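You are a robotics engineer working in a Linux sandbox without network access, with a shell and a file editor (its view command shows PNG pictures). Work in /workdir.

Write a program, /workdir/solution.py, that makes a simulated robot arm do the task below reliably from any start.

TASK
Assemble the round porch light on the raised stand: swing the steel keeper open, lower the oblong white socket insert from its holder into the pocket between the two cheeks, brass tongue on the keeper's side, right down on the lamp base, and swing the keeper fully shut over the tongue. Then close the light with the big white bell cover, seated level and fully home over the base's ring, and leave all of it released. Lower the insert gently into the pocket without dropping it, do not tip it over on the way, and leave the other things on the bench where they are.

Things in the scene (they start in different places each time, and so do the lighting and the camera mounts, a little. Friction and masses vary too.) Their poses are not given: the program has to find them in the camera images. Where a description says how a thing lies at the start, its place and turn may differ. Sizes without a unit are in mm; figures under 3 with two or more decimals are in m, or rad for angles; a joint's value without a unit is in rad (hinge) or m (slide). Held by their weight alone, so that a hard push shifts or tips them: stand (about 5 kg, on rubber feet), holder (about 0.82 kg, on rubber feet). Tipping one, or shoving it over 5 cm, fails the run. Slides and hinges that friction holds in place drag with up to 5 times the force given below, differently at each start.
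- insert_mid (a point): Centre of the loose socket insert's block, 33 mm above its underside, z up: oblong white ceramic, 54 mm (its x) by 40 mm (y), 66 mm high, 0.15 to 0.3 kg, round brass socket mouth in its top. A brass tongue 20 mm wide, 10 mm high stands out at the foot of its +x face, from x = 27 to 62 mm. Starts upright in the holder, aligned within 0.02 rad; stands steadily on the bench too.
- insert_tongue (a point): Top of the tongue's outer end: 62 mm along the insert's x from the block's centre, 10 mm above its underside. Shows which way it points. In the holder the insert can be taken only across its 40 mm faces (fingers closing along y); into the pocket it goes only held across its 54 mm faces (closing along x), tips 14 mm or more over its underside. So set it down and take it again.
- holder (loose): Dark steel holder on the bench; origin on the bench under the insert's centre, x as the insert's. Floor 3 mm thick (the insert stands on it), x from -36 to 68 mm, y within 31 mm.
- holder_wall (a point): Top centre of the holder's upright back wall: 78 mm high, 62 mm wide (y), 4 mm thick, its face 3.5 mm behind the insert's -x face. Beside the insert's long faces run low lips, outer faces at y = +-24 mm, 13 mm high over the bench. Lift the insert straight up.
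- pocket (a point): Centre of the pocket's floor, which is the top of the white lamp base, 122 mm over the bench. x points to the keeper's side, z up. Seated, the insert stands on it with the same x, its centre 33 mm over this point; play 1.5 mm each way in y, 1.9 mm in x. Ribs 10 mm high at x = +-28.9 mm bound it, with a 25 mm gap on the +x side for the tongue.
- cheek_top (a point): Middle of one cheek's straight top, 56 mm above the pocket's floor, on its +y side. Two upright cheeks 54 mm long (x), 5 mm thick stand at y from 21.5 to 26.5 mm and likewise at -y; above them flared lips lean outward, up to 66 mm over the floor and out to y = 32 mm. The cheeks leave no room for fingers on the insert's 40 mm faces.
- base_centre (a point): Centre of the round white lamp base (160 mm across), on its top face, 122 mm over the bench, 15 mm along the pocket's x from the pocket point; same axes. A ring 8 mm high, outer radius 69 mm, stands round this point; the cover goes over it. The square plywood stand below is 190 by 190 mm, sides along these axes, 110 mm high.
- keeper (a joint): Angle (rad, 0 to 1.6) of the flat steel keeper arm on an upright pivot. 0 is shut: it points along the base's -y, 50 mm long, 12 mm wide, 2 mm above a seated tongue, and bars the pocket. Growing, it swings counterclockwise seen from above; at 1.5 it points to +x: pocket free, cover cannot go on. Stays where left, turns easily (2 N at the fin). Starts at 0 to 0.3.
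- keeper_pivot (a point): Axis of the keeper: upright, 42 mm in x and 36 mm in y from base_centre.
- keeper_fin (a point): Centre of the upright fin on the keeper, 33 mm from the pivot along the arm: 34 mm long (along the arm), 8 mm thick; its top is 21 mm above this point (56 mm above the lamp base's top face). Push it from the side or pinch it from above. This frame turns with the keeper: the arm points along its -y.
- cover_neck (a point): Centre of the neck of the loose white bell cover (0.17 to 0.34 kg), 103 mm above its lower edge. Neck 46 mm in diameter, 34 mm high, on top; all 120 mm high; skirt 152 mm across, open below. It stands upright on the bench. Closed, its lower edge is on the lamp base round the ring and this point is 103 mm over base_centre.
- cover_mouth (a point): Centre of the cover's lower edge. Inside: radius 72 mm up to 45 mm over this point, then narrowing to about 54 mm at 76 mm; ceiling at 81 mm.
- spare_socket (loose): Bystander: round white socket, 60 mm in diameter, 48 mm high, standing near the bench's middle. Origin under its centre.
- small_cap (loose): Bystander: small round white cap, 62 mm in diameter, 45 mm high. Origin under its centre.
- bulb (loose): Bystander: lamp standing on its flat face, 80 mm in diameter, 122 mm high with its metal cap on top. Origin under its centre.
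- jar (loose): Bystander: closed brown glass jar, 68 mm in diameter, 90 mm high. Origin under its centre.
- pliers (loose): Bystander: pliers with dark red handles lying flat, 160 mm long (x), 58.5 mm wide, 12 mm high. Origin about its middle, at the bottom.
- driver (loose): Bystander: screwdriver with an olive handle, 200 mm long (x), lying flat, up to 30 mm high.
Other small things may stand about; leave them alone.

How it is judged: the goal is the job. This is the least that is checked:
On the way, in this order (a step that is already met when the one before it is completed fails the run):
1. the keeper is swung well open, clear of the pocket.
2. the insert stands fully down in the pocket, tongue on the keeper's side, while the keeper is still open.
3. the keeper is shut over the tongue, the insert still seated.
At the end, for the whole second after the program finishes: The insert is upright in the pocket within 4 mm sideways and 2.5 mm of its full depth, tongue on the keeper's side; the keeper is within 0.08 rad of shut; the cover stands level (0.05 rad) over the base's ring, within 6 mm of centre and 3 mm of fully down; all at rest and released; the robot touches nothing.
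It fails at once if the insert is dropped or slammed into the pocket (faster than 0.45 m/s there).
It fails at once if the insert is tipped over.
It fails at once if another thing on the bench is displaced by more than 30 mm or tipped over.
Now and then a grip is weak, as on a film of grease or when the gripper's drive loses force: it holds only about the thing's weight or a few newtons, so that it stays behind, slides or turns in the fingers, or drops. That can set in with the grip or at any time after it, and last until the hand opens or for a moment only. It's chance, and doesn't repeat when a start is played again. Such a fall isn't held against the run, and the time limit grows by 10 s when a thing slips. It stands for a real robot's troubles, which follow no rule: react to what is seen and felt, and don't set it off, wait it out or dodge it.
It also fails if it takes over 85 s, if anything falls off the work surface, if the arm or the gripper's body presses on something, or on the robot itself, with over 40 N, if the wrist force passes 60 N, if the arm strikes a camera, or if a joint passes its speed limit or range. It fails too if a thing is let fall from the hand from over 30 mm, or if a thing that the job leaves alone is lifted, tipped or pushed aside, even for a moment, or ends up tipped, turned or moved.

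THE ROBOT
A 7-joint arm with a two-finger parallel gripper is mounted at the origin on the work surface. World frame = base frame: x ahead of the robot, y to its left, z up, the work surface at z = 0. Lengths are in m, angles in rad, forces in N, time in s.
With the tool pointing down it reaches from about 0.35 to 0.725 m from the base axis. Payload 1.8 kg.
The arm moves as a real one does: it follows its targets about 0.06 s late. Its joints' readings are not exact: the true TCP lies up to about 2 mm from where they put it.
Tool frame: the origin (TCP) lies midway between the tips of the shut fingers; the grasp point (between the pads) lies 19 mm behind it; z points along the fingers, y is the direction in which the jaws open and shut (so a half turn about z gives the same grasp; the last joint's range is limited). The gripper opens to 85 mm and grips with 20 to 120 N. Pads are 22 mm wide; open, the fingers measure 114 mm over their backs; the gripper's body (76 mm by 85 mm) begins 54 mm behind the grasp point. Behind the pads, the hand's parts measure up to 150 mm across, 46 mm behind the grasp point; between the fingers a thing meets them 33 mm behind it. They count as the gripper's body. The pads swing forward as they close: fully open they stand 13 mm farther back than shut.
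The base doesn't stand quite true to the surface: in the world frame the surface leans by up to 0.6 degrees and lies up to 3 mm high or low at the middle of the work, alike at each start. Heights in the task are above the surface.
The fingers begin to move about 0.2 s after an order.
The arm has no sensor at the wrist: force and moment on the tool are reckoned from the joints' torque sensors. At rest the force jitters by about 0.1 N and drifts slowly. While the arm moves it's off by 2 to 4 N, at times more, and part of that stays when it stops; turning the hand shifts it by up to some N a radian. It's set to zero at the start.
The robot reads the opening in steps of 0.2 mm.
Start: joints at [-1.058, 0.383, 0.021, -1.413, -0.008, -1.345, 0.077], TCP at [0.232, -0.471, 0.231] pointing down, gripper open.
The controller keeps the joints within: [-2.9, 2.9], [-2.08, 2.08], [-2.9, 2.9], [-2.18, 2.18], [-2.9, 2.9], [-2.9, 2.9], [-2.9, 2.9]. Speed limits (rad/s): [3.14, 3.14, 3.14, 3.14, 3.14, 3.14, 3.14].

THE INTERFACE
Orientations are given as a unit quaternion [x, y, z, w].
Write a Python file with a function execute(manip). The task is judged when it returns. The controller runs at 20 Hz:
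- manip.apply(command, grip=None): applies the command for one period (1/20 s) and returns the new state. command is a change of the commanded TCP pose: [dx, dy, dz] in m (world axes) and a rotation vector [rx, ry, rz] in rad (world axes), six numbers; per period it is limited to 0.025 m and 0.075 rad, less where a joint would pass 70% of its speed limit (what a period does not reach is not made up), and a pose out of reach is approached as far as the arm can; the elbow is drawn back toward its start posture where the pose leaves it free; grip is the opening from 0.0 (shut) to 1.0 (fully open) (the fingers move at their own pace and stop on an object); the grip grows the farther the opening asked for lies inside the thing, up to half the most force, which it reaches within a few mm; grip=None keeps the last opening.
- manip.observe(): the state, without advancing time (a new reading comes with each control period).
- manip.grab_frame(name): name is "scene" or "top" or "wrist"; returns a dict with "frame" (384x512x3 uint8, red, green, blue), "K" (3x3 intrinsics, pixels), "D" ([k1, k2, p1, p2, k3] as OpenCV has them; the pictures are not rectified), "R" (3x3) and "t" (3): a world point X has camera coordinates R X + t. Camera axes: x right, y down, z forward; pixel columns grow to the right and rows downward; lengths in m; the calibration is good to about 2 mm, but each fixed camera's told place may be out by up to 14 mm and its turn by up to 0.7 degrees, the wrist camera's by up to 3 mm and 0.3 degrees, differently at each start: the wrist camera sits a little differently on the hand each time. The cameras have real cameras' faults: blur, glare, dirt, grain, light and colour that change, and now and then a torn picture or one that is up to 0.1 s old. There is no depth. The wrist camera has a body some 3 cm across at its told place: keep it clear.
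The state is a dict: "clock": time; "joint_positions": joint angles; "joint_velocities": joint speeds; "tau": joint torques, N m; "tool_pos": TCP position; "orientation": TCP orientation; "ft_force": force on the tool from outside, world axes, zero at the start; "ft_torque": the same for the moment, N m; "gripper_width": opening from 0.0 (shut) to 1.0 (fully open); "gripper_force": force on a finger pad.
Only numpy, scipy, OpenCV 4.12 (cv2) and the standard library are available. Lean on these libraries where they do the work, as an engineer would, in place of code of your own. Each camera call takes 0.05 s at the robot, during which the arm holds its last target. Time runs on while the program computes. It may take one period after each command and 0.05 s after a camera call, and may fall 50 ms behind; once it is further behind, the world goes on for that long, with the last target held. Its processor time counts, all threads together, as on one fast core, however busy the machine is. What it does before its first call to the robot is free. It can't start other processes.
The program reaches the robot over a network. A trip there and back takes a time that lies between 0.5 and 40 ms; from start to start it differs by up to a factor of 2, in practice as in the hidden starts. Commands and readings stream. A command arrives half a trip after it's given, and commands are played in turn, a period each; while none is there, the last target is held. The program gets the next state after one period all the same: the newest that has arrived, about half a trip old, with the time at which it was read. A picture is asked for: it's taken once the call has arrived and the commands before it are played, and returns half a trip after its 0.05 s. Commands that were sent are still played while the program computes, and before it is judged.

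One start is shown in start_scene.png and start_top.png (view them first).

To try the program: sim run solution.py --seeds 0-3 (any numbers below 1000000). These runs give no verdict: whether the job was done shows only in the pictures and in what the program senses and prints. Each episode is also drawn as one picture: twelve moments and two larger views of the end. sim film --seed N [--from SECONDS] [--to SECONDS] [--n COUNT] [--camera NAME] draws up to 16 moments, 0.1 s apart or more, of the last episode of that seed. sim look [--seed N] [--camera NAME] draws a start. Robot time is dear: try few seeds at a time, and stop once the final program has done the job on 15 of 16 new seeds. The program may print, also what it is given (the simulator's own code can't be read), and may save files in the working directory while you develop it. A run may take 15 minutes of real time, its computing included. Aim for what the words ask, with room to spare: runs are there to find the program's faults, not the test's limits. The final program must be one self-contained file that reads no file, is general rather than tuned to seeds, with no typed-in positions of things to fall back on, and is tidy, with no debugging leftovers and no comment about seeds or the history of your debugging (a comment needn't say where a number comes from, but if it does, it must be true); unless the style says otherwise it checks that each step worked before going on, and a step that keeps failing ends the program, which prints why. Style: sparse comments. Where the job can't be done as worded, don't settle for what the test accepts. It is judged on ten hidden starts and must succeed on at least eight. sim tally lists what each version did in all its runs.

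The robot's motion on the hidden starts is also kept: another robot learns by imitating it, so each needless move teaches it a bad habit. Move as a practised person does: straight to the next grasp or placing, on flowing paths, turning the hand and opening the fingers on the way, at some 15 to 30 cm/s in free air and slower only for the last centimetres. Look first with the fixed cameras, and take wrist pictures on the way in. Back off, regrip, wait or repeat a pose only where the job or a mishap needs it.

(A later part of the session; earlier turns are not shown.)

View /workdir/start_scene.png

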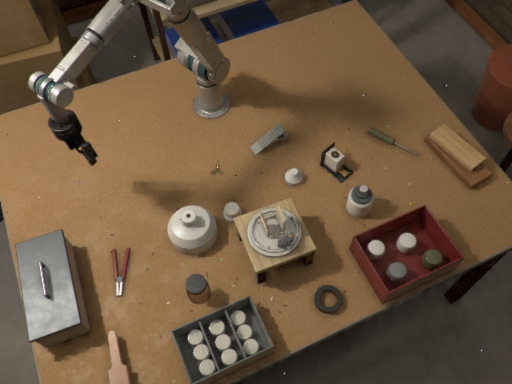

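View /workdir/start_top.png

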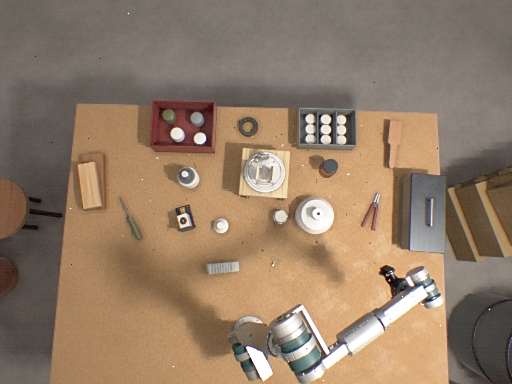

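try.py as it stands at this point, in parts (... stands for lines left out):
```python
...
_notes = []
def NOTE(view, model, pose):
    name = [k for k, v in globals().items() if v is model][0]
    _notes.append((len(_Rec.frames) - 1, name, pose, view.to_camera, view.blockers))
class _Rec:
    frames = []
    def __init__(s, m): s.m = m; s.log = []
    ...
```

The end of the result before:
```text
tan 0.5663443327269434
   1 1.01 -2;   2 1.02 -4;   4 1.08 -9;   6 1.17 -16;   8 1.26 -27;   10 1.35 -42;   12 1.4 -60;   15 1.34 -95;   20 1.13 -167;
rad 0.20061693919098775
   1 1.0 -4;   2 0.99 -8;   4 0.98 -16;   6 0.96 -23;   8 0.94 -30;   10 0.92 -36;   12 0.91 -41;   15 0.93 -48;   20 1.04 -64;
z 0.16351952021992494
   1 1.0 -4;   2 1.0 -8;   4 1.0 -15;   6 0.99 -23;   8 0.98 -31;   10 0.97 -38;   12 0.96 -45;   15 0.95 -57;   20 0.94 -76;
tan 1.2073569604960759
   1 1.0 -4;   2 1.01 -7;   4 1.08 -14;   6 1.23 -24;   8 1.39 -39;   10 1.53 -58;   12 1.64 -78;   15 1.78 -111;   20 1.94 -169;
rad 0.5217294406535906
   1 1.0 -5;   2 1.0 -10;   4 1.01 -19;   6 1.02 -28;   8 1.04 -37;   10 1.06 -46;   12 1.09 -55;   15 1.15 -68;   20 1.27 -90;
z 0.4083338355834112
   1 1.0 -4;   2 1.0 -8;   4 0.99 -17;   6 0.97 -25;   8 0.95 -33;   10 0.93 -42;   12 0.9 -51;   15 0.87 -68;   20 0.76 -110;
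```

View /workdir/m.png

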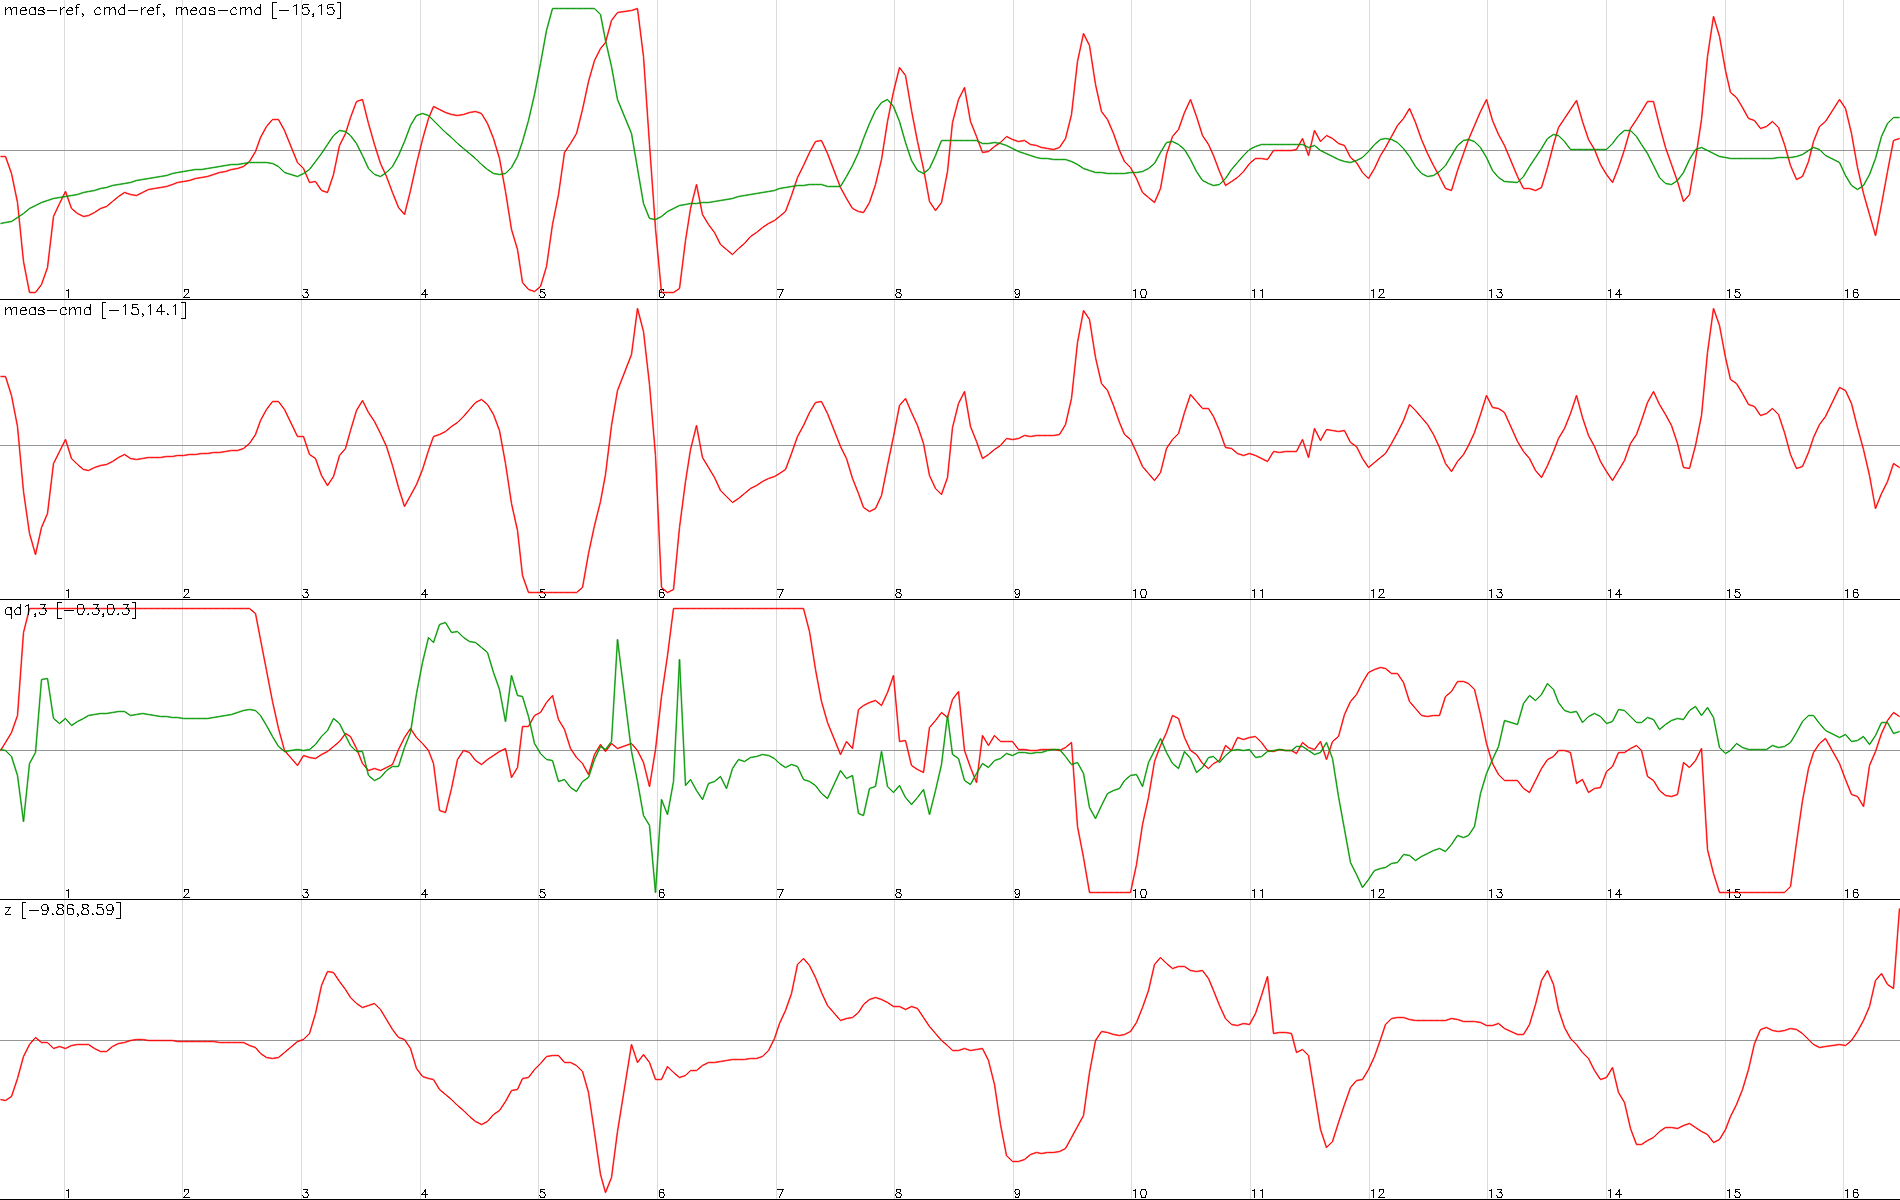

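```bash
cd /workdir; cat > exp.py <<'E'
import numpy as np, pickle
def profile(duration, ramp):
    flat = max(duration / .05, 1.0)
    shares = np.convolve(np.r_[np.ones(int(flat)), flat % 1], np.hanning(round(ramp / .05) + 2)[1:-1])
    return shares / shares.sum()
def execute(m):
    ref=np.array([.232,-.471,.2315]); off=np.zeros(3); I=np.zeros(3); log=[]; trail=[ref]*4; es=[np.zeros(3)]*3
    cfg=(0,0,0,.45)
    def step(d,w=0):
        nonlocal ref,off,I,trail,es
        ref=ref+d; ki,kd,kp,_=cfg
        I=I-ki*es[-1]/(1+(np.linalg.norm(d[:2])/.003)**2); new=I-kd*(es[-1]-es[-2])-kp*es[-1]; new[2]=0
        s=m.apply(np.r_[d+new-off,0,0,w]); off=new; trail=trail[1:]+[ref]
        e=s['tool_pos']-(.7*trail[-2]+.3*trail[-3]); es=es[1:]+[e]; log.append((s['clock'],e,off,d))
    def go(p,v,ramp,w=0):
        d=np.array(p)-ref
        for a in profile(np.linalg.norm(d)/v,ramp): step(a*d,a*w)
    go([.48,-.25,.3],.28,.5,-.7)
    for cfg in [(0,0,0,.45),(0,.7,0,.45),(0,1.4,0,.45),(0,0,0,.8),(0,.7,0,.8),(.06,1.,0,.8),(0,1.2,.4,.8),(0,.5,-.25,.8)]:
        for y,x in((0,.61),(-.25,.48)):
            go([x,y,.3],.28,cfg[3]); 
            if y==0:
                a=len(log); go([x,y,.235],.09,.35); go([x,y,.223],.025,.1); b=len(log)
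                E=np.array([l[1] for l in log[a:b]])*1e3
                print(cfg,'y',E[::2,1].round(1),'\n     x',E[::2,0].round(1))
    pickle.dump(log,open('/workdir/d/exp.pkl','wb'))
E
sim run exp.py --seeds 1; python3 -c "
from plot import *
import pickle
L=pickle.load(open('d/exp.pkl','rb'));t=np.array([l[0] for l in L]);g=lambda k:np.array([l[k] for l in L])*1e3
h=len(t)//2
n=lambda s:[('e',np.clip(g(1)[s,:2],-10,10)),('off',g(2)[s,:2]),('v',g(3)[s])]
plot(n(slice(0,h))+n(slice(h,2*h)),t[:h],H=250)"
```

View /workdir/m.png

```text
seed 1: stopped at 7.70 s: joint 5 passed its speed limit (7.7 s)
  peaks (forces smoothed over 0.04 s; joint_speed as a share of its limit): {'wrist_N': 23.76, 'joint_speed': 1.13}
  printed:
    (0, 0, 0, 0.45) y [ 1.7 -0.6 -2.3 -2.4 -2.5 -1.3 -0.2  0.7  1.3  1.7  1.6  1.2  0.8  0.4
      0.1  0.1] 
         x [ 0.1  0.1  1.1  0.9  0.5  0.3  0.2  0.1  0.  -0.1  0.   0.2  0.1  0.1
      0.   0. ]
seed 1 drawn, picture: /workdir/pics/film_15_1.png
1 run
Traceback (most recent call last):
  File "<string>", line 4, in <module>
    L=pickle.load(open('d/exp.pkl','rb'));t=np.array([l[0] for l in L]);g=lambda k:np.array([l[k] for l in L])*1e3
                  ~~~~^^^^^^^^^^^^^^^^^^
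FileNotFoundError: [Errno 2] No such file or directory: 'd/exp.pkl'
```

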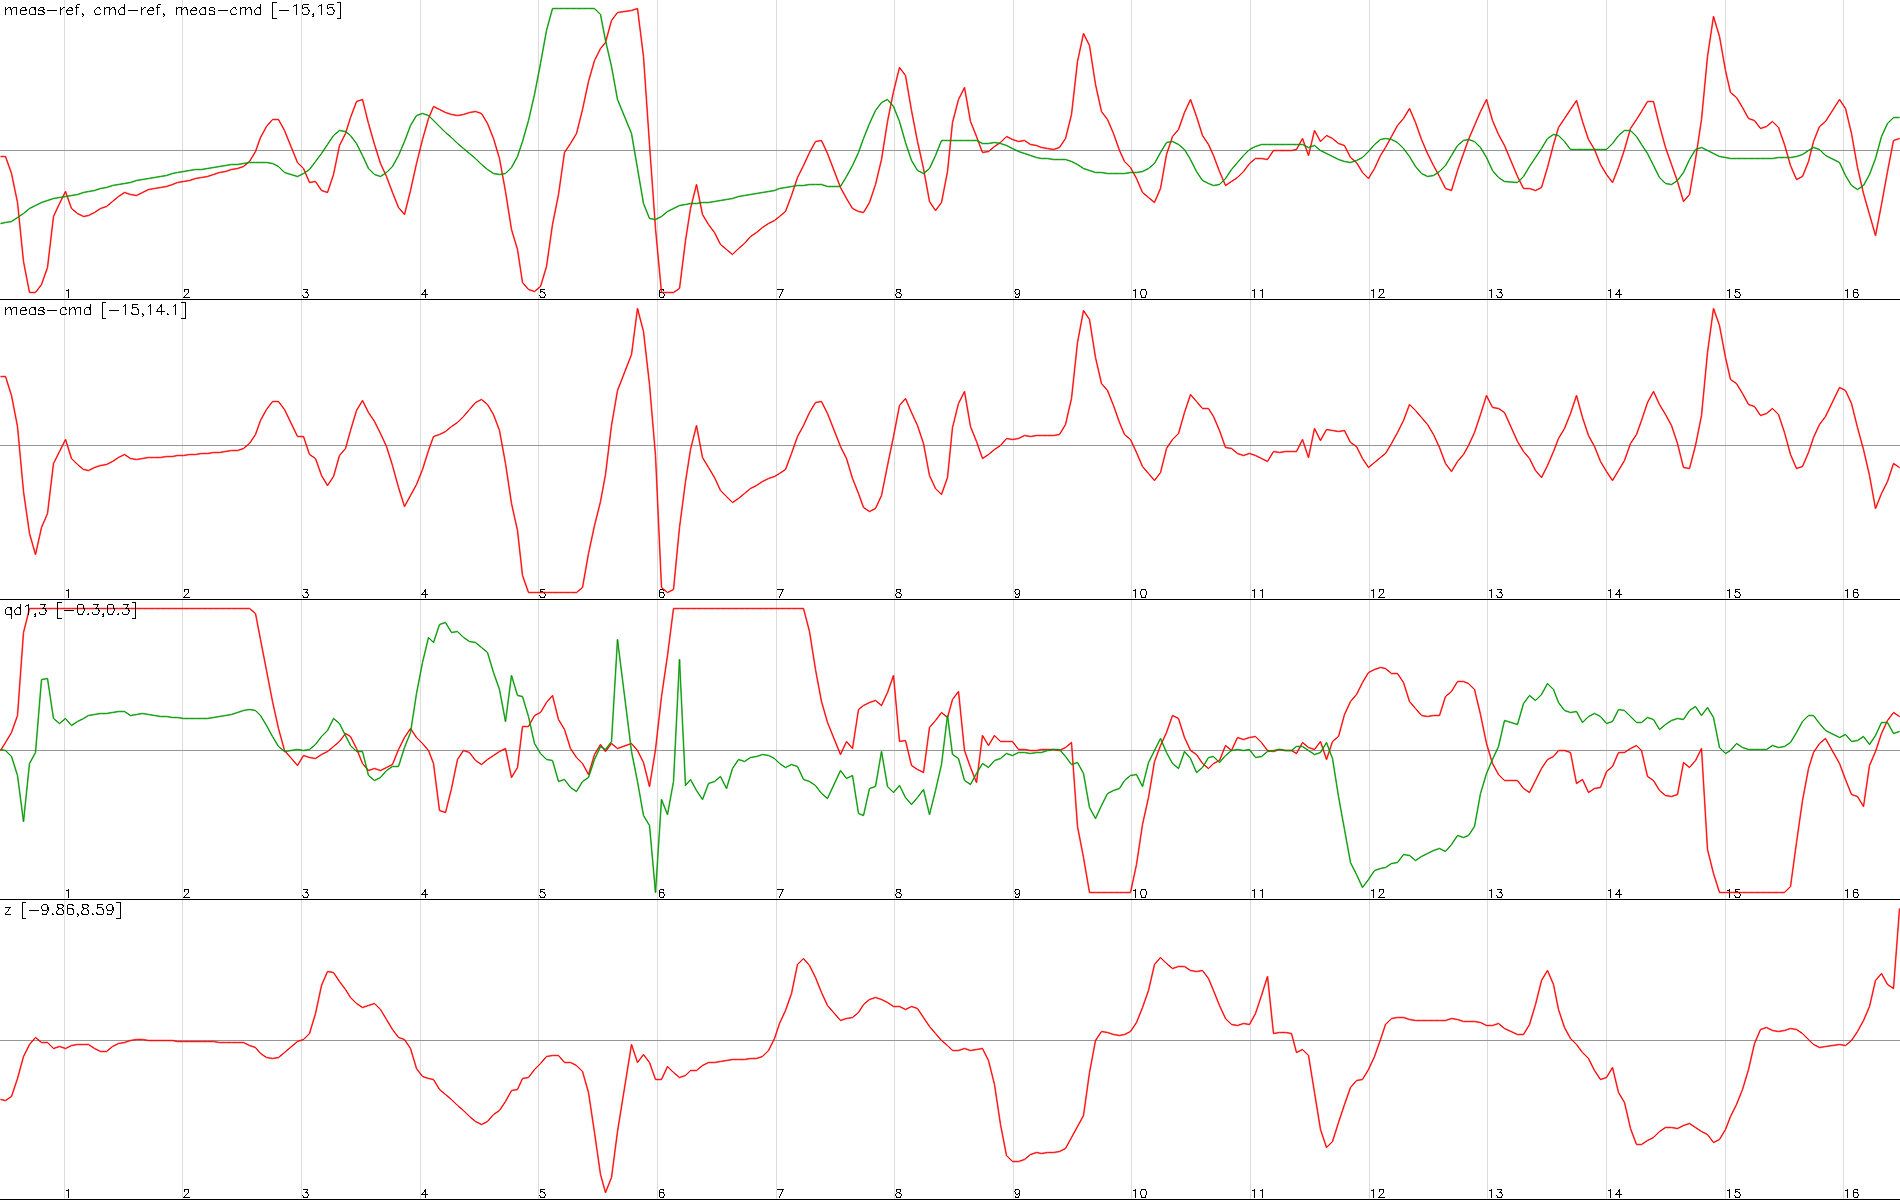

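```bash
cd /workdir; python3 - <<'E'
s=open('dev.py').read()
s=s[:s.index("# ---------------------------------------------------------------- motion")]
s=s.replace("return right + [b * [1, -1, 1] for b in right]","return right + [b * [1, -1, 1] for b in right] + [box(-20, 20, -40, 40, 66, 80)]")
s+='''# ---------------------------------------------------------------- motion

PERIOD = 0.05
START_TCP = (0.232, -0.471, 0.2315)
SPEED, CLIMB_SPEED, TURN_SPEED, CREEP = 0.28, 0.22, 1.25, 0.025
MAX_TWIST = 2.4
LEVEL = np.array([1, 1, 0, 1, 1, 1])


class Mishap(Exception):
    """A step did not work out; it may be tried again."""


class Failure(Exception):
    """The job cannot go on."""


def profile(duration, ramp=0.35):
    """Shares of a move for each period: steady speed between smooth ramps."""
    flat = max(duration / PERIOD, 1.0)
    steady = np.r_[np.ones(int(flat)), flat % 1]
    shares = np.convolve(steady, np.hanning(round(ramp / PERIOD) + 2)[1:-1])
    return shares / shares.sum()


def duration_of(change, speed):
    size = np.linalg.norm(change[:3])
    return max(size / speed, np.sqrt(size / 1.0), np.linalg.norm(change[3:]) / TURN_SPEED)


def hand_matrix(state):
    m = np.eye(4)
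    m[:3, :3] = Rotation.from_quat(state["orientation"]).as_matrix() * [1, -1, -1]
    m[:3, 3] = state["tool_pos"]
    return m


def bearing(point):
    return np.arctan2(point[1], point[0])


def allowed_yaw(yaw, point):
    return np.clip(yaw, bearing(point) - MAX_TWIST, bearing(point) + MAX_TWIST)


def leaned(pose):
    """Far out, the hand leans back toward the base so that the elbow stays bent."""
    tilt = np.clip((np.hypot(*pose[:2]) - 0.69) / 0.3, 0, 0.2)
    side = bearing(pose) - pose[3]
    return np.r_[pose[:4], -tilt * np.cos(side), tilt * np.sin(side)]


class Arm:
    """Plays overlapping smooth moves, watching the wrist force and the grip."""

    def __init__(self, manip):
        self.manip = manip
        self.state = manip.observe()
        self.pose = pose_of(*START_TCP, unmatrix(hand_matrix(self.state))[3])
        self.plan = np.zeros((0, 6))
        self.forces = [self.state["ft_force"]] * 8
        self.opening = FULL_OPENING
        self.held_width = None

    @property
    def goal(self):
        return self.pose + self.plan.sum(0)

    @property
    def width(self):
        return self.state["gripper_width"] * FULL_OPENING

    @property
    def position(self):
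        return np.array(self.state["tool_pos"])

    @property
    def push(self):
        """Recent rise of the force on the tool."""
        return self.forces[-1] - np.median(self.forces[:5], axis=0)

    def add(self, steps, start=0):
        start = max(start, 0)
        missing = start + len(steps) - len(self.plan)
        self.plan = np.pad(self.plan, ((0, max(missing, 0)), (0, 0)))
        self.plan[start:start + len(steps)] += steps

    def move(self, change, speed=SPEED, start=0, ramp=0.35):
        self.add(np.outer(profile(duration_of(change, speed), ramp), change), start)

    def then(self, change, speed=SPEED, overlap=3, ramp=0.35):
        self.move(change, speed, len(self.plan) - overlap, ramp)

    def step(self, touching=False):
        change, self.plan = self.plan[:1].sum(0), self.plan[1:]
        before, self.pose = matrix(self.pose), self.pose + change
        turn = Rotation.from_matrix(matrix(self.pose)[:3, :3] @ before[:3, :3].T).as_rotvec()
        command = np.r_[change[:3], turn] + (0 if touching else self.trim(before, change))
        self.state = self.manip.apply(command, float(np.clip(self.opening / FULL_OPENING, 0, 1)))
        self.forces = self.forces[1:] + [self.state["ft_force"]]
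        if self.held_width and self.width < self.held_width - 4 * MM:
            self.held_width = None
            raise Mishap("it slipped out of the fingers")

    def trim(self, due, change):
        """Slow pull toward the planned pose; a quicker one would set the soft arm swaying."""
        real = hand_matrix(self.state)
        error = np.r_[due[:3, 3] - real[:3, 3], Rotation.from_matrix(due[:3, :3] @ real[:3, :3].T).as_rotvec()]
        across, upward, turning = np.hypot(*change[:2]) / MM, change[2] / MM, np.abs(change[3:]).sum() / 0.005
        pace = np.array([across, across, upward, across, across, across]) ** 2 + turning ** 2
        return 0.015 * error / (1 + pace)

    def run(self, leave=0, limit=25.0, touching=False):
        """Play the plan up to its last periods; stop if the hand runs into something."""
        while len(self.plan) > leave:
            self.step(touching)
            if np.linalg.norm(self.push) > limit:
                self.halt()
                raise Mishap("the hand ran into something")

    def wait(self, done, timeout):
        for _ in range(round(timeout / PERIOD)):
            if done():
                break
            self.step(touching=True)

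    def halt(self, axes=(1, 1, 1)):
        """Drop the plan and ease the load off."""
        self.plan = np.outer(profile(0, 0.15), pose_of(*(self.position - self.pose[:3]) * axes))

    def brake(self):
        """Bring the present move smoothly to rest."""
        self.plan = np.outer(np.linspace(1, 0, 6)[1:], self.plan[:1].sum(0))

    def touch_down(self, z, margin, speed):
        """Sink to just over z, then creep on; returns the height at which the load was borne."""
        if self.goal[2] > z + margin + MM:
            self.move(pose_of(z=z + margin - self.goal[2]), speed)
        self.then(pose_of(z=z - 9 * MM - self.goal[2]), CREEP, overlap=5, ramp=0.15)
        while len(self.plan):
            self.step(touching=True)
            if self.push[2] > (5 if self.position[2] < z + margin else 10):
                self.halt((0, 0, 1))
                return self.position[2]
        return -np.inf

    def travel(self, target, floor):
        """Go to target along the lowest arch that stays over floor(xy) once it is under way."""
        start, begin = self.goal, max(len(self.plan) - 3, 0)
        level = (target - start) * LEVEL
        shares = profile(duration_of(level, SPEED), 0.55)
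        done = np.cumsum(shares)
        under_way = np.minimum(done, 1 - done) * np.linalg.norm(level[:2]) > 4 * MM
        need = np.where(under_way, floor(start[:2] + np.outer(done, level[:2])), -1.0)
        if np.all(start[2] + done * (target[2] - start[2]) >= need):
            return self.move(target - start, SPEED, begin, 0.55)
        top = max(need.max() + 6 * MM, start[2], target[2])

        def ascent(z, needs):
            """Steps of the climb from z, and how many of them must come before moving off."""
            rise = (top - z) * profile(duration_of(pose_of(z=top - z), CLIMB_SPEED))
            heights = z + np.cumsum(np.pad(rise, (0, len(needs))))
            return rise, next(k for k in range(len(rise) + 1) if np.all(heights[k:k + len(needs)] >= needs))

        (rise, lead), (fall, lag) = ascent(start[2], need), ascent(target[2], need[::-1])
        self.add(np.outer(rise, pose_of(z=1)), begin)
        self.add(np.outer(shares, level), begin + lead)
        self.add(np.outer(-fall[::-1], pose_of(z=1)), begin + lead + len(shares) + lag - len(fall))

    def nearest_yaw(self, yaw, point, period):
        """Among yaws a period apart, the one nearest the hand's that the last joint allows."""
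        options = yaw + period * np.arange(-4, 5)
        excess = np.abs(options - allowed_yaw(options, point))
        return options[np.argmin(np.abs(options - self.goal[3]) + 20 * excess)]


# ---------------------------------------------------------------- the job

CLUTTER_TOP, HOLDER_TOP, CHEEK_TOP = 125 * MM, 80 * MM, 188 * MM
KEEPER_OPEN, KEEPER_SHUT = 1.54, -0.04
FORK_RADIUS, FORK_HEIGHT, FIN_THICKNESS = 35 * MM, 163 * MM, 8 * MM
INSERT_GRIP, COVER_GRIP = 28 * MM, 92 * MM
TRIES = 4


class Job:
    def __init__(self, manip):
        self.manip = manip
        self.survey()
        self.arm = Arm(manip)
        self.calibrate_wrist()

    # ------------------------------------------------------------ looking

    def fixed_views(self):
        return [View.of(self.manip.grab_frame(name)) for name in ("top", "scene")]

    def survey(self):
        for _ in range(TRIES):
            self.fixed = self.fixed_views()
            stand = locate(self.fixed, LAMP_DISC, STAND_OUTLINE, ALL_YAWS[12:36] / 2, 2)
            self.stand = blend(stand)
            self.sights = {"stand": stand,
                           "holder": locate(self.fixed, INSERT_MOUTH, HOLDER, ALL_YAWS, 5, self.stand),
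                           "cover": locate(self.fixed, COVER, COVER, [0], 2, self.stand)}
            missing = [name for name, sights in self.sights.items() if max(s for _, s in sights) < 0.33]
            if not missing:
                return
        raise Failure("the fixed cameras do not show the " + " or the ".join(missing))

    def calibrate_wrist(self):
        """Find where the wrist camera really sits from the open pads in its picture."""
        spread = np.array([2 * MM, 2 * MM, 2 * MM, 0.0015, 0.0005, 0.0005])
        for _ in range(TRIES):
            view = View.of(self.manip.grab_frame("wrist")).seen_from(hand_matrix(self.manip.observe()))
            pads, agree = view.fit(PADS, pose_of(), spread, (9, 4, 2))
            if agree > 0.6:
                break
        else:
            pads = pose_of()
        self.told_mount, self.mount = view.to_camera, view.to_camera @ matrix(pads)
        print("pads", (pads * 1e3).round(1), agree, (view.eye * 1e3).round(1))  #DBG

    def look(self):
        view = View.of(self.manip.grab_frame("wrist"))
        self.hand = np.linalg.inv(view.to_camera) @ self.told_mount
        blockers = [(self.hand, hand_solids(self.arm.width))]
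        self.view = View(view.image, view.K, self.mount @ np.linalg.inv(self.hand), blockers)
        return self.view

    def spot(self, model, guess, reach, turn=0.0, view=None, spread=STANDING):
        """Pose of a thing near the guess in the last wrist picture, or None."""
        view = view or self.view
        rough, score = view.find(model, guess, reach, guess[3] + np.arange(-turn, turn + 0.01, 0.05), 2 * MM)
        pose, agree = view.fit(model, rough, spread)
        print(f"{self.arm.state['clock']:.2f} spot", NOTE(view, model, pose), (pose * 1e3).round(1), ((pose - guess)[:4] * 1e3).round(1), round(score, 2), round(agree, 2))  #DBG
        return pose if agree > 0.55 else None

    def sight(self, what, read):
        """What read() makes of a new wrist picture; a poor picture is taken again."""
        for _ in range(3):
            self.look()
            found = read()
            if found is not None:
                return found
        raise Mishap(f"the wrist camera does not show the {what} as expected")

    def in_hand(self, model, expected, spread):
        view = self.view.seen_from(self.hand)
        view.blockers = [(np.eye(4), hand_solids(self.arm.width))]
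        for slid in (0, 8 * MM, 16 * MM, 24 * MM):
            held = self.spot(model, expected - pose_of(z=slid), 10 * MM, view=view, spread=spread)
            if held is not None:
                return held
        return None

    def on_stand(self, point):
        return carry(matrix(self.stand), point)

    # ------------------------------------------------------------ common moves

    def floor(self, hang=0.0, radius=0.06, top=CLUTTER_TOP):
        """Least height for the fingertips, with a load of this radius hanging under them."""
        def heights(path):
            near = np.linalg.norm(path - self.stand[:2], axis=1) < radius + 0.06
            return np.where(near, CHEEK_TOP + self.stand[2], top) + hang + 8 * MM
        return heights

    def go(self, target, floor=None, opening=None):
        arm = self.arm
        arm.travel(leaned(target), floor or self.floor())
        arm.run(leave=len(arm.plan) * 2 // 3)
        arm.opening = opening or arm.opening
        arm.run(leave=1)

    def rise(self, z):
        self.arm.then(pose_of(z=max(z - self.arm.goal[2], 0)), CLIMB_SPEED)
        self.arm.run(leave=2, limit=np.inf)

    def retry(self, name, attempt, recover):
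        for tries_left in reversed(range(TRIES)):
            try:
                return attempt()
            except Mishap as mishap:
                print(f"{name}: {mishap}")
                if not tries_left:
                    raise Failure(f"{name} keeps failing: {mishap}")
                self.arm.brake()
                recover()

    def grasp(self, what, hand, width):
        arm = self.arm
        change = hand - arm.goal
        arm.move(change * LEVEL, 0.12)
        arm.move(pose_of(z=change[2]), 0.16, start=len(arm.plan) - 11)
        arm.run(leave=3, limit=15)
        arm.opening = width - 10 * MM
        arm.run(limit=15)
        widths = []

        def closed():
            widths.append(arm.width)
            return arm.state["gripper_force"] > 25 or len(widths) > 6 and np.ptp(widths[-3:]) < 0.3 * MM

        arm.wait(closed, 1.2)
        print("grasp", what, round(arm.width * 1e3, 1), round(arm.state["gripper_force"]), ((arm.position - hand[:3]) * 1e3).round(1))  #DBG
        if abs(arm.width - width) > 4 * MM:
            raise Mishap(f"the fingers missed the {what}")
        arm.held_width = arm.width

    def release(self, opening):
        arm = self.arm
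        width, arm.held_width, arm.opening = arm.width, None, opening
        arm.wait(lambda: arm.width > width + 3 * MM, 1.0)

    def lower(self, held, seat, foot, margin, speed):
        """Bring the held thing's foot down on seat; returns how far short of it it stopped."""
        arm = self.arm
        hand = pose_of(yaw=arm.goal[3] + wrap(seat[3] - held[3] - arm.goal[3]))
        if np.hypot(*held[4:]) > 0.04:
            hand[4:] = unmatrix(matrix(pose_of(yaw=seat[3])) @ np.linalg.inv(matrix(held)))[4:]
        hand[:3] = seat[:3] + foot * UP - carry(matrix(hand) @ matrix(held), foot * UP)
        arm.move((hand - arm.goal) * LEVEL, 0.1)
        arm.run(leave=10)
        short = arm.touch_down(hand[2], margin, speed) - hand[2]
        print("lower short", round(short * 1e3, 1), ((arm.position - hand[:3]) * 1e3).round(1))  #DBG
        return short

    # ------------------------------------------------------------ stand and keeper

    def fork(self, angle, slack=0.0, z=FORK_HEIGHT):
        """Hand pose astride the fin, moved by slack toward the side to which it opens."""
        point = carry(matrix(pose_of(*PIVOT[:2], z, angle)), [slack, -FORK_RADIUS, 0])
        flip = np.pi * np.round((bearing(self.stand) - self.stand[3] + QUARTER - KEEPER_OPEN / 2) / np.pi)
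        return leaned(pose_of(*self.on_stand(point), self.stand[3] + angle - QUARTER + flip))

    def find_stand(self):
        self.go(self.fork(0.15, z=0.23), opening=28 * MM)
        self.stand = self.sight("stand", lambda: self.spot(STAND_OUTLINE, self.stand, 36 * MM, 0.1))
        turns = [self.stand + pose_of(yaw=k * QUARTER) for k in (0, 1, -1, 2)]
        brass = [(self.view.profiles(PIVOT_CAP, turn, 2)[2] @ BRASS).max(1).mean() for turn in turns]
        if max(brass) > 2 * brass[0] + 5:
            self.stand = self.view.fit(STAND, turns[np.argmax(brass)], STANDING)[0]
        self.keeper = float(np.clip(keeper_angle(self.view, self.stand), 0.0, 0.3))
        print("keeper", keeper_angle(self.view, self.stand), "brass", np.round(brass))  #DBG
        centre = self.on_stand(BASE_TOP * UP)
        self.shifts = [pose_of(*(centre - pose[:3])[:2]) * (score > 0.33) for pose, score in self.sights["stand"]]

    def swing_keeper(self, to):
        """Straddle the fin, lead it round its pivot with one pad, and rise off it."""
        arm, start = self.arm, self.keeper
        gap = (20 if to > start else 14) * MM
        slack = np.sign(to - start) * (gap - FIN_THICKNESS) / 2
        arm.travel(self.fork(start, z=CHEEK_TOP + 10 * MM), self.floor())
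        arm.run(leave=len(arm.plan) * 2 // 3)
        arm.opening = 28 * MM
        arm.then(self.fork(start) - arm.goal, 0.12, overlap=6)
        arm.run(leave=4, limit=15)
        arm.opening = gap
        done = np.r_[0, np.cumsum(profile(abs(to - start) / TURN_SPEED))]
        arc = [self.fork(start + d * (to - start), min(3 * d, 1) * slack) for d in done]
        arm.add(np.diff(arc, axis=0), len(arm.plan) - 3)
        arm.run(touching=True)
        along = np.sign(to - start) * unit(self.fork(to, MM) - self.fork(to))[:3]
        arm.wait(lambda: (arc[-1][:3] - arm.position) @ along < 1.5 * MM, 0.8)
        print("swing lag", round((arc[-1][:3] - arm.position) @ along * 1e3, 1), arm.state["gripper_force"])  #DBG
        arm.opening = gap + 5 * MM
        arm.move(self.fork(to, z=CHEEK_TOP + 14 * MM) - arm.goal, CLIMB_SPEED)
        arm.run(leave=1, touching=True)
        seen = self.sight("stand", lambda: self.spot(STAND, self.stand, 6 * MM))
        print("keeper", keeper_angle(self.view, seen))  #DBG
        self.keeper = to  #DBG

    # ------------------------------------------------------------ insert

    def free_place(self):
        """A clear place on the way from the holder to the stand, and the height to clear to get there."""
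        busy = np.maximum(*(clutter(view, shift) for view, shift in zip(self.fixed, self.shifts)))
        corners = self.on_stand(np.array([[1, 1, 0], [1, -1, 0], [-1, -1, 0], [-1, 1, 0]]) * 0.1)
        cv2.fillConvexPoly(busy, np.array([cell_of(c) for c in corners]), 1)
        holder = cell_of(carry(matrix(self.holder), [16 * MM, 0, 0]))
        others = cv2.circle(busy.copy(), holder, round(0.09 / CELL), 0, -1)
        cv2.circle(busy, holder, round(0.05 / CELL), 1, -1)
        room = cv2.distanceTransform(1 - busy, cv2.DIST_L2, 5) * CELL
        points = AREA_LOW + CELL * np.indices(busy.shape)[::-1].transpose(1, 2, 0)
        reach, *legs = (np.linalg.norm(points - p, axis=2) for p in (0, self.holder[:2], self.stand[:2]))
        cost = sum(legs) + 10 * np.maximum(0.09 - room, 0) + 10 * ((reach < 0.375) | (reach > 0.68))
        best = np.unravel_index(cost.argmin(), cost.shape)
        if room[best] < 0.065:
            raise Failure("there is no clear place to set the insert down")
        way = cv2.line(np.zeros_like(busy), cell_of(self.holder), cell_of(points[best]), 1, round(0.12 / CELL))
        print("place", points[best], room[best], (way & others).any())  #DBG
        return points[best], CLUTTER_TOP if (way & others).any() else HOLDER_TOP

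    def take_insert(self, across, width, hover, opening):
        """Grip the standing insert with the hand turned by across; returns its pose in the hand."""
        arm = self.arm
        yaw = arm.nearest_yaw(self.insert[3] + across, self.insert, np.pi)
        if across:
            preferred = allowed_yaw(self.fork(0)[3], self.insert)
            yaw = preferred + wrap(2 * (self.insert[3] + across - preferred)) / 2
            yaw = yaw if abs(yaw - allowed_yaw(yaw, self.insert)) < 0.2 else arm.nearest_yaw(yaw, self.insert, np.pi)
        above = pose_of(*self.insert[:3] + hover * UP, yaw)
        if np.linalg.norm((above - arm.goal)[:2]) < 8 * MM and arm.goal[2] < above[2]:
            arm.move(pose_of(z=above[2] - arm.goal[2]), CLIMB_SPEED)
            arm.then((above - arm.goal) * LEVEL, overlap=8)
            arm.opening = opening
            arm.run(leave=1)
        else:
            self.go(above, opening=opening)
        guess = self.insert
        self.insert = self.sight("insert", lambda: self.spot(INSERT, guess, 20 * MM, 0.2))
        if not across:
            self.holder = self.insert
        hand = pose_of(*carry(matrix(self.insert), INSERT_GRIP * UP), yaw + self.insert[3] - guess[3])
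        self.grasp("insert", hand, width)
        return pose_of(z=-INSERT_GRIP, yaw=self.insert[3] - hand[3])

    def set_insert_down(self, held):
        arm, (place, top) = self.arm, self.place
        shut = self.fork(0)[3]
        self.insert = pose_of(*place, self.holder[2] - HOLDER_FLOOR, self.stand[3] + allowed_yaw(shut, place) - shut)
        z = self.insert[2] + INSERT_GRIP
        hand = pose_of(*place, z + 6 * MM, arm.nearest_yaw(self.insert[3] - held[3], place, 2 * np.pi))
        arm.travel(hand, self.floor(INSERT_GRIP, 0.065, top if arm.goal[2] < 0.1 else CLUTTER_TOP))
        arm.run(leave=8, limit=15)
        height = arm.touch_down(z, 6 * MM, 0.1)
        print("set down", round((height - z) * 1e3, 1))  #DBG
        self.release(FULL_OPENING)

    def lower_into_pocket(self, held):
        arm = self.arm
        load = [box(-30, 65, -26, 26, -12, 68)]
        spread = np.array([3 * MM, 0.5 * MM, 4 * MM, 0.004, 0.004, 0.03])

        def read():
            now = self.in_hand(INSERT, held, spread)
            self.view.blockers.append((self.hand @ matrix(held if now is None else now), load))
            stand = self.spot(STAND, self.stand, 6 * MM)
            return None if now is None or stand is None else (now, stand)

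        for nudge in (0, 0, 1.5 * MM, -1.5 * MM):
            yaw = arm.nearest_yaw(self.stand[3] - held[3], self.stand, 2 * np.pi)
            above = pose_of(*self.on_stand(POCKET + (INSERT_HEIGHT + 12 * MM + INSERT_GRIP) * UP), yaw)
            self.go(above, self.floor(INSERT_GRIP, 0.065))
            held, self.stand = self.sight("insert over the pocket", read)
            seat = pose_of(*self.on_stand(POCKET + [nudge, 0, 0]), self.stand[3])
            if self.lower(held, seat, 10 * MM, 13 * MM, 0.09) < 5 * MM:
                break
            print("the insert caught on the pocket")
        else:
            raise Mishap("the insert does not go down")
        self.release(68 * MM)
        self.rise(self.stand[2] + CHEEK_TOP + 14 * MM)
        self.sight("insert in the pocket", self.seated_insert)

    def seated_insert(self):
        seat = pose_of(*self.on_stand(POCKET), self.stand[3])
        seen = self.spot(INSERT_TOP, seat, 6 * MM)
        return seen if seen is not None and abs(seen[2] - seat[2]) < 5.5 * MM else None

    def seat_insert(self):
        if np.linalg.norm((self.insert - self.holder)[:2]) < 25 * MM:
            self.set_insert_down(self.take_insert(0, 40 * MM, 0.133, 68 * MM))
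        self.lower_into_pocket(self.take_insert(QUARTER, 54 * MM, 66 * MM, FULL_OPENING))

    # ------------------------------------------------------------ cover

    def fit_cover(self):
        arm = self.arm
        yaw = allowed_yaw(arm.goal[3], self.cover)
        self.go(pose_of(*self.cover[:3] + 0.155 * UP, yaw), opening=72 * MM)
        self.cover = self.sight("cover", lambda: self.spot(COVER, self.cover, 24 * MM))
        self.grasp("cover", pose_of(*carry(matrix(self.cover), COVER_GRIP * UP), yaw), 46 * MM)
        held = pose_of(z=-COVER_GRIP)
        spread = np.array([3 * MM, 1 * MM, 4 * MM, 0.001, 0.03, 0.005])
        above = pose_of(*self.on_stand((CHEEK_TOP + 12 * MM + COVER_GRIP) * UP), allowed_yaw(yaw, self.stand))
        self.go(above, self.floor(COVER_GRIP, 0.08))
        held = self.sight("cover in the hand", lambda: self.in_hand(COVER, held, spread))
        seat = pose_of(*self.on_stand(BASE_TOP * UP), above[3] + held[3])
        self.lower(held, seat, 0.0, 11 * MM, 0.11)
        self.release(72 * MM)
        self.rise(seat[2] + 0.15)
        self.sight("cover on the base", lambda: self.spot(COVER, seat, 10 * MM))

    def run(self):
        self.find_stand()
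        self.insert = self.holder = blend(self.sights["holder"], self.shifts)
        self.cover = blend(self.sights["cover"], self.shifts)
        self.place = self.free_place()
        self.swing_keeper(KEEPER_OPEN)
        self.seat_insert()
        self.swing_keeper(KEEPER_SHUT)
        self.fit_cover()


def execute(manip):
    try:
        Job(manip).run()
    except (Failure, Mishap) as failure:
        print(f"stopped: {failure}")
'''
open('dev.py','w').write(s)
s=open('logger.txt').read().replace("view.blockers))\n","list(view.blockers)))\n    return name\n");open('logger.txt','w').write(s)
E
sh go.sh 0-1
```

```text
seed 0: ran (17.57 s, 0.33 s of it while the program computed)
  peaks (forces smoothed over 0.04 s; joint_speed as a share of its limit): {'wrist_N': 7.05, 'joint_speed': 0.37}
  printed:
    pads [-1.2 -1.6  1.3  1.7  0.   0.2] 0.9864864864864865 [ 75.3  -0.2 143.7]
    2.99 spot STAND_OUTLINE [ 619.3  -70.1   -4.8 -297.7   -5.8   11.3] [ 5.   0.5 -4.8 29.5] 0.48 0.88
    keeper 0.2799999999999998 brass [46.  1.  0.  3.]
    place [0.626 0.13 ] 0.091875985 False
    swing lag 1.2 1.6146782992291264
    6.25 spot STAND [ 617.1  -70.2   -4.7 -284.6   -1.5    3.9] [-2.2 -0.2  0.2 13.1] 0.45 0.68
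    keeper 1.469999999999999
    8.07 spot INSERT [ 530.1  246.5   -2.9 -106.4  -16.4    5.2] [-2.4 -3.1 -2.9 24.5] 0.68 0.85
    grasp insert 39.2 63 [-0.4 -0.3 -0.5]
    set down -0.6
    13.32 spot INSERT [ 627.7  128.4   -4.9 -290.6   -2.     2.3] [ 1.7 -1.6  1.   7.1] 0.65 0.7
    grasp insert 53.2 65 [-0.4  0.2 -2.6]
    16.03 spot INSERT [  -0.8    0.1  -21.6 1570.6    1.9   43.8] [-0.8  0.1  6.4 -0.2] 0.48 0.55
    16.03 spot INSERT [  -8.3   -2.2  -35.9 1571.4   -1.7    2.2] [-8.3 -2.2  0.1  0.6] 0.35 0.26
    16.03 spot INSERT [ -10.2   -0.1  -43.4 1570.4   -0.5   11.4] [-10.2  -0.1   0.6  -0.4] 0.25 0.41
    16.03 spot INSERT [   9.6  -10.3  -48.7 1570.    -1.1   18.6] [  9.6 -10.3   3.3  -0.8] 0.09 0.22
    16.03 spot STAND [ 618.5  -71.7   -4.9 -292.6   -2.8    2.4] [-0.8 -1.6 -0.1  5.2] 0.46 0.83
    16.03 spot INSERT [  -1.2    0.   -21.5 1570.8    2.1   49.8] [-1.2  0.   6.5  0. ] 0.48 0.53
    16.03 spot INSERT [  -8.3   -2.2  -36.2 1571.6   -1.7    0.1] [-8.3 -2.2 -0.2  0.8] 0.36 0.38
    16.03 spot INSERT [ -10.1   -0.2  -42.6 1570.2   -0.4   15.2] [-10.1  -0.2   1.4  -0.6] 0.25 0.38
    16.03 spot INSERT [   8.    -7.8  -52.  1570.4    1.5    2.9] [ 8.  -7.8  0.  -0.4] 0.11 0.17
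    16.03 spot STAND [ 618.5  -71.7   -5.2 -292.8   -2.7    1.3] [-0.8 -1.6 -0.3  4.9] 0.47 0.82
    16.03 spot INSERT [  -0.3   -0.1  -21.3 1570.2   -0.3   35.5] [-0.3 -0.1  6.7 -0.6] 0.47 0.41
    16.03 spot INSERT [  -9.3   -2.3  -36.1 1571.5   -1.7   13.2] [-9.3 -2.3 -0.1  0.7] 0.36 0.27
    16.03 spot INSERT [  -9.9   -2.2  -42.  1571.2   -0.9   18.2] [-9.9 -2.2  2.   0.4] 0.25 0.33
    16.03 spot INSERT [   7.7   -7.9  -52.8 1571.     0.5    0.1] [ 7.7 -7.9 -0.8  0.2] 0.11 0.14
    16.03 spot STAND [ 618.7  -71.4   -4.9 -293.4   -3.7    3.9] [-0.6 -1.3 -0.1  4.3] 0.48 0.83
    stopped: the wrist camera does not show the insert over the pocket as expected
    LOG a3b6
seed 1: ran (19.22 s, 1.13 s of it while the program computed)
  peaks (forces smoothed over 0.04 s; joint_speed as a share of its limit): {'wrist_N': 4.69, 'joint_speed': 0.38}
  printed:
    pads [-0.7  0.9  1.   0.3  0.  -0. ] 1.0 [ 75.3  -0.5 143.8]
    4.14 spot STAND_OUTLINE [644.2  11.1  -4.9 263.6  -3.5   7. ] [ 1.7 -6.2 -4.9  1.8] 0.5 0.79
    keeper 0.06999999999999992 brass [36.  1.  1.  2.]
    place [ 0.558 -0.342] 0.09030079 False
    swing lag 0.5 1.0462448000907898
    7.35 spot STAND [642.9  10.9  -4.2 263.6   2.7   1.2] [-1.4 -0.2  0.7 -0.1] 0.38 0.78
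    keeper 1.5699999999999992
    9.25 spot INSERT [ 454.1 -239.5   -0.9   64.6   -6.3    1.5] [-2.  -5.3 -0.9 64.6] 0.66 0.69
    grasp insert 39.2 63 [ 0.3 -0.7 -0.1]
    set down -0.1
    14.41 spot INSERT [ 559.  -342.2   -6.   247.9   -7.6    1.9] [  1.   -0.2  -2.1 -15.7] 0.64 0.75
    grasp insert 53.2 65 [-0.3 -0.2 -2.5]
    17.71 spot INSERT [  -0.6    0.3  -23.  1572.3   -1.8   23.2] [-0.6  0.3  5.   1.5] 0.45 0.51
    17.71 spot INSERT [  -7.8   -0.3  -35.  1570.8   -1.5    9.8] [-7.8 -0.3  1.   0. ] 0.38 0.18
    17.71 spot INSERT [  -9.9   -3.9  -43.3 1571.5   -0.1   -1.2] [-9.9 -3.9  0.7  0.7] 0.24 0.27
    17.71 spot INSERT [  -7.3   -4.2  -51.3 1570.2   -0.8  -30.8] [-7.3 -4.2  0.7 -0.6] 0.09 0.14
    17.71 spot STAND [644.4   9.7  -5.2 268.4  -0.   -0.4] [ 0.1 -1.4 -0.4  4.7] 0.48 0.87
    17.71 spot INSERT [  -0.8    0.1  -22.4 1570.6   -1.    16.1] [-0.8  0.1  5.6 -0.2] 0.45 0.32
    17.71 spot INSERT [  -8.    -0.3  -35.7 1570.9   -1.4    5.7] [-8.  -0.3  0.3  0.1] 0.37 0.18
    17.71 spot INSERT [  -9.7   -1.7  -43.4 1571.8    0.7   -4.7] [-9.7 -1.7  0.6  1. ] 0.23 0.33
    17.71 spot INSERT [  -7.8   -4.1  -52.3 1570.1   -0.   -32.5] [-7.8 -4.1 -0.3 -0.7] 0.09 0.13
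    17.71 spot STAND [644.4   9.2  -5.3 268.3   0.7  -2.2] [ 0.1 -1.8 -0.4  4.7] 0.48 0.87
    17.71 spot INSERT [  -0.8    0.1  -22.4 1570.5   -0.3   17.8] [-0.8  0.1  5.6 -0.3] 0.45 0.37
    17.71 spot INSERT [  -7.6   -0.2  -35.3 1570.7   -1.     2.7] [-7.6 -0.2  0.7 -0.1] 0.37 0.16
    17.71 spot INSERT [  -9.2   -2.   -42.4 1570.8   -0.4   -6.3] [-9.2 -2.   1.6  0. ] 0.24 0.26
    17.71 spot INSERT [   7.6    6.   -51.9 1571.9   -0.4   33.1] [7.6 6.  0.1 1.1] 0.08 0.09
    17.71 spot STAND [644.4   9.3  -5.2 267.3   0.8  -1.5] [ 0.1 -1.8 -0.4  3.6] 0.48 0.87
    stopped: the wrist camera does not show the insert over the pocket as expected
    LOG 1d1c
seed 0 drawn, picture: /workdir/pics/film_17_0.png
seed 1 drawn, picture: /workdir/pics/film_17_1.png
2 run
```

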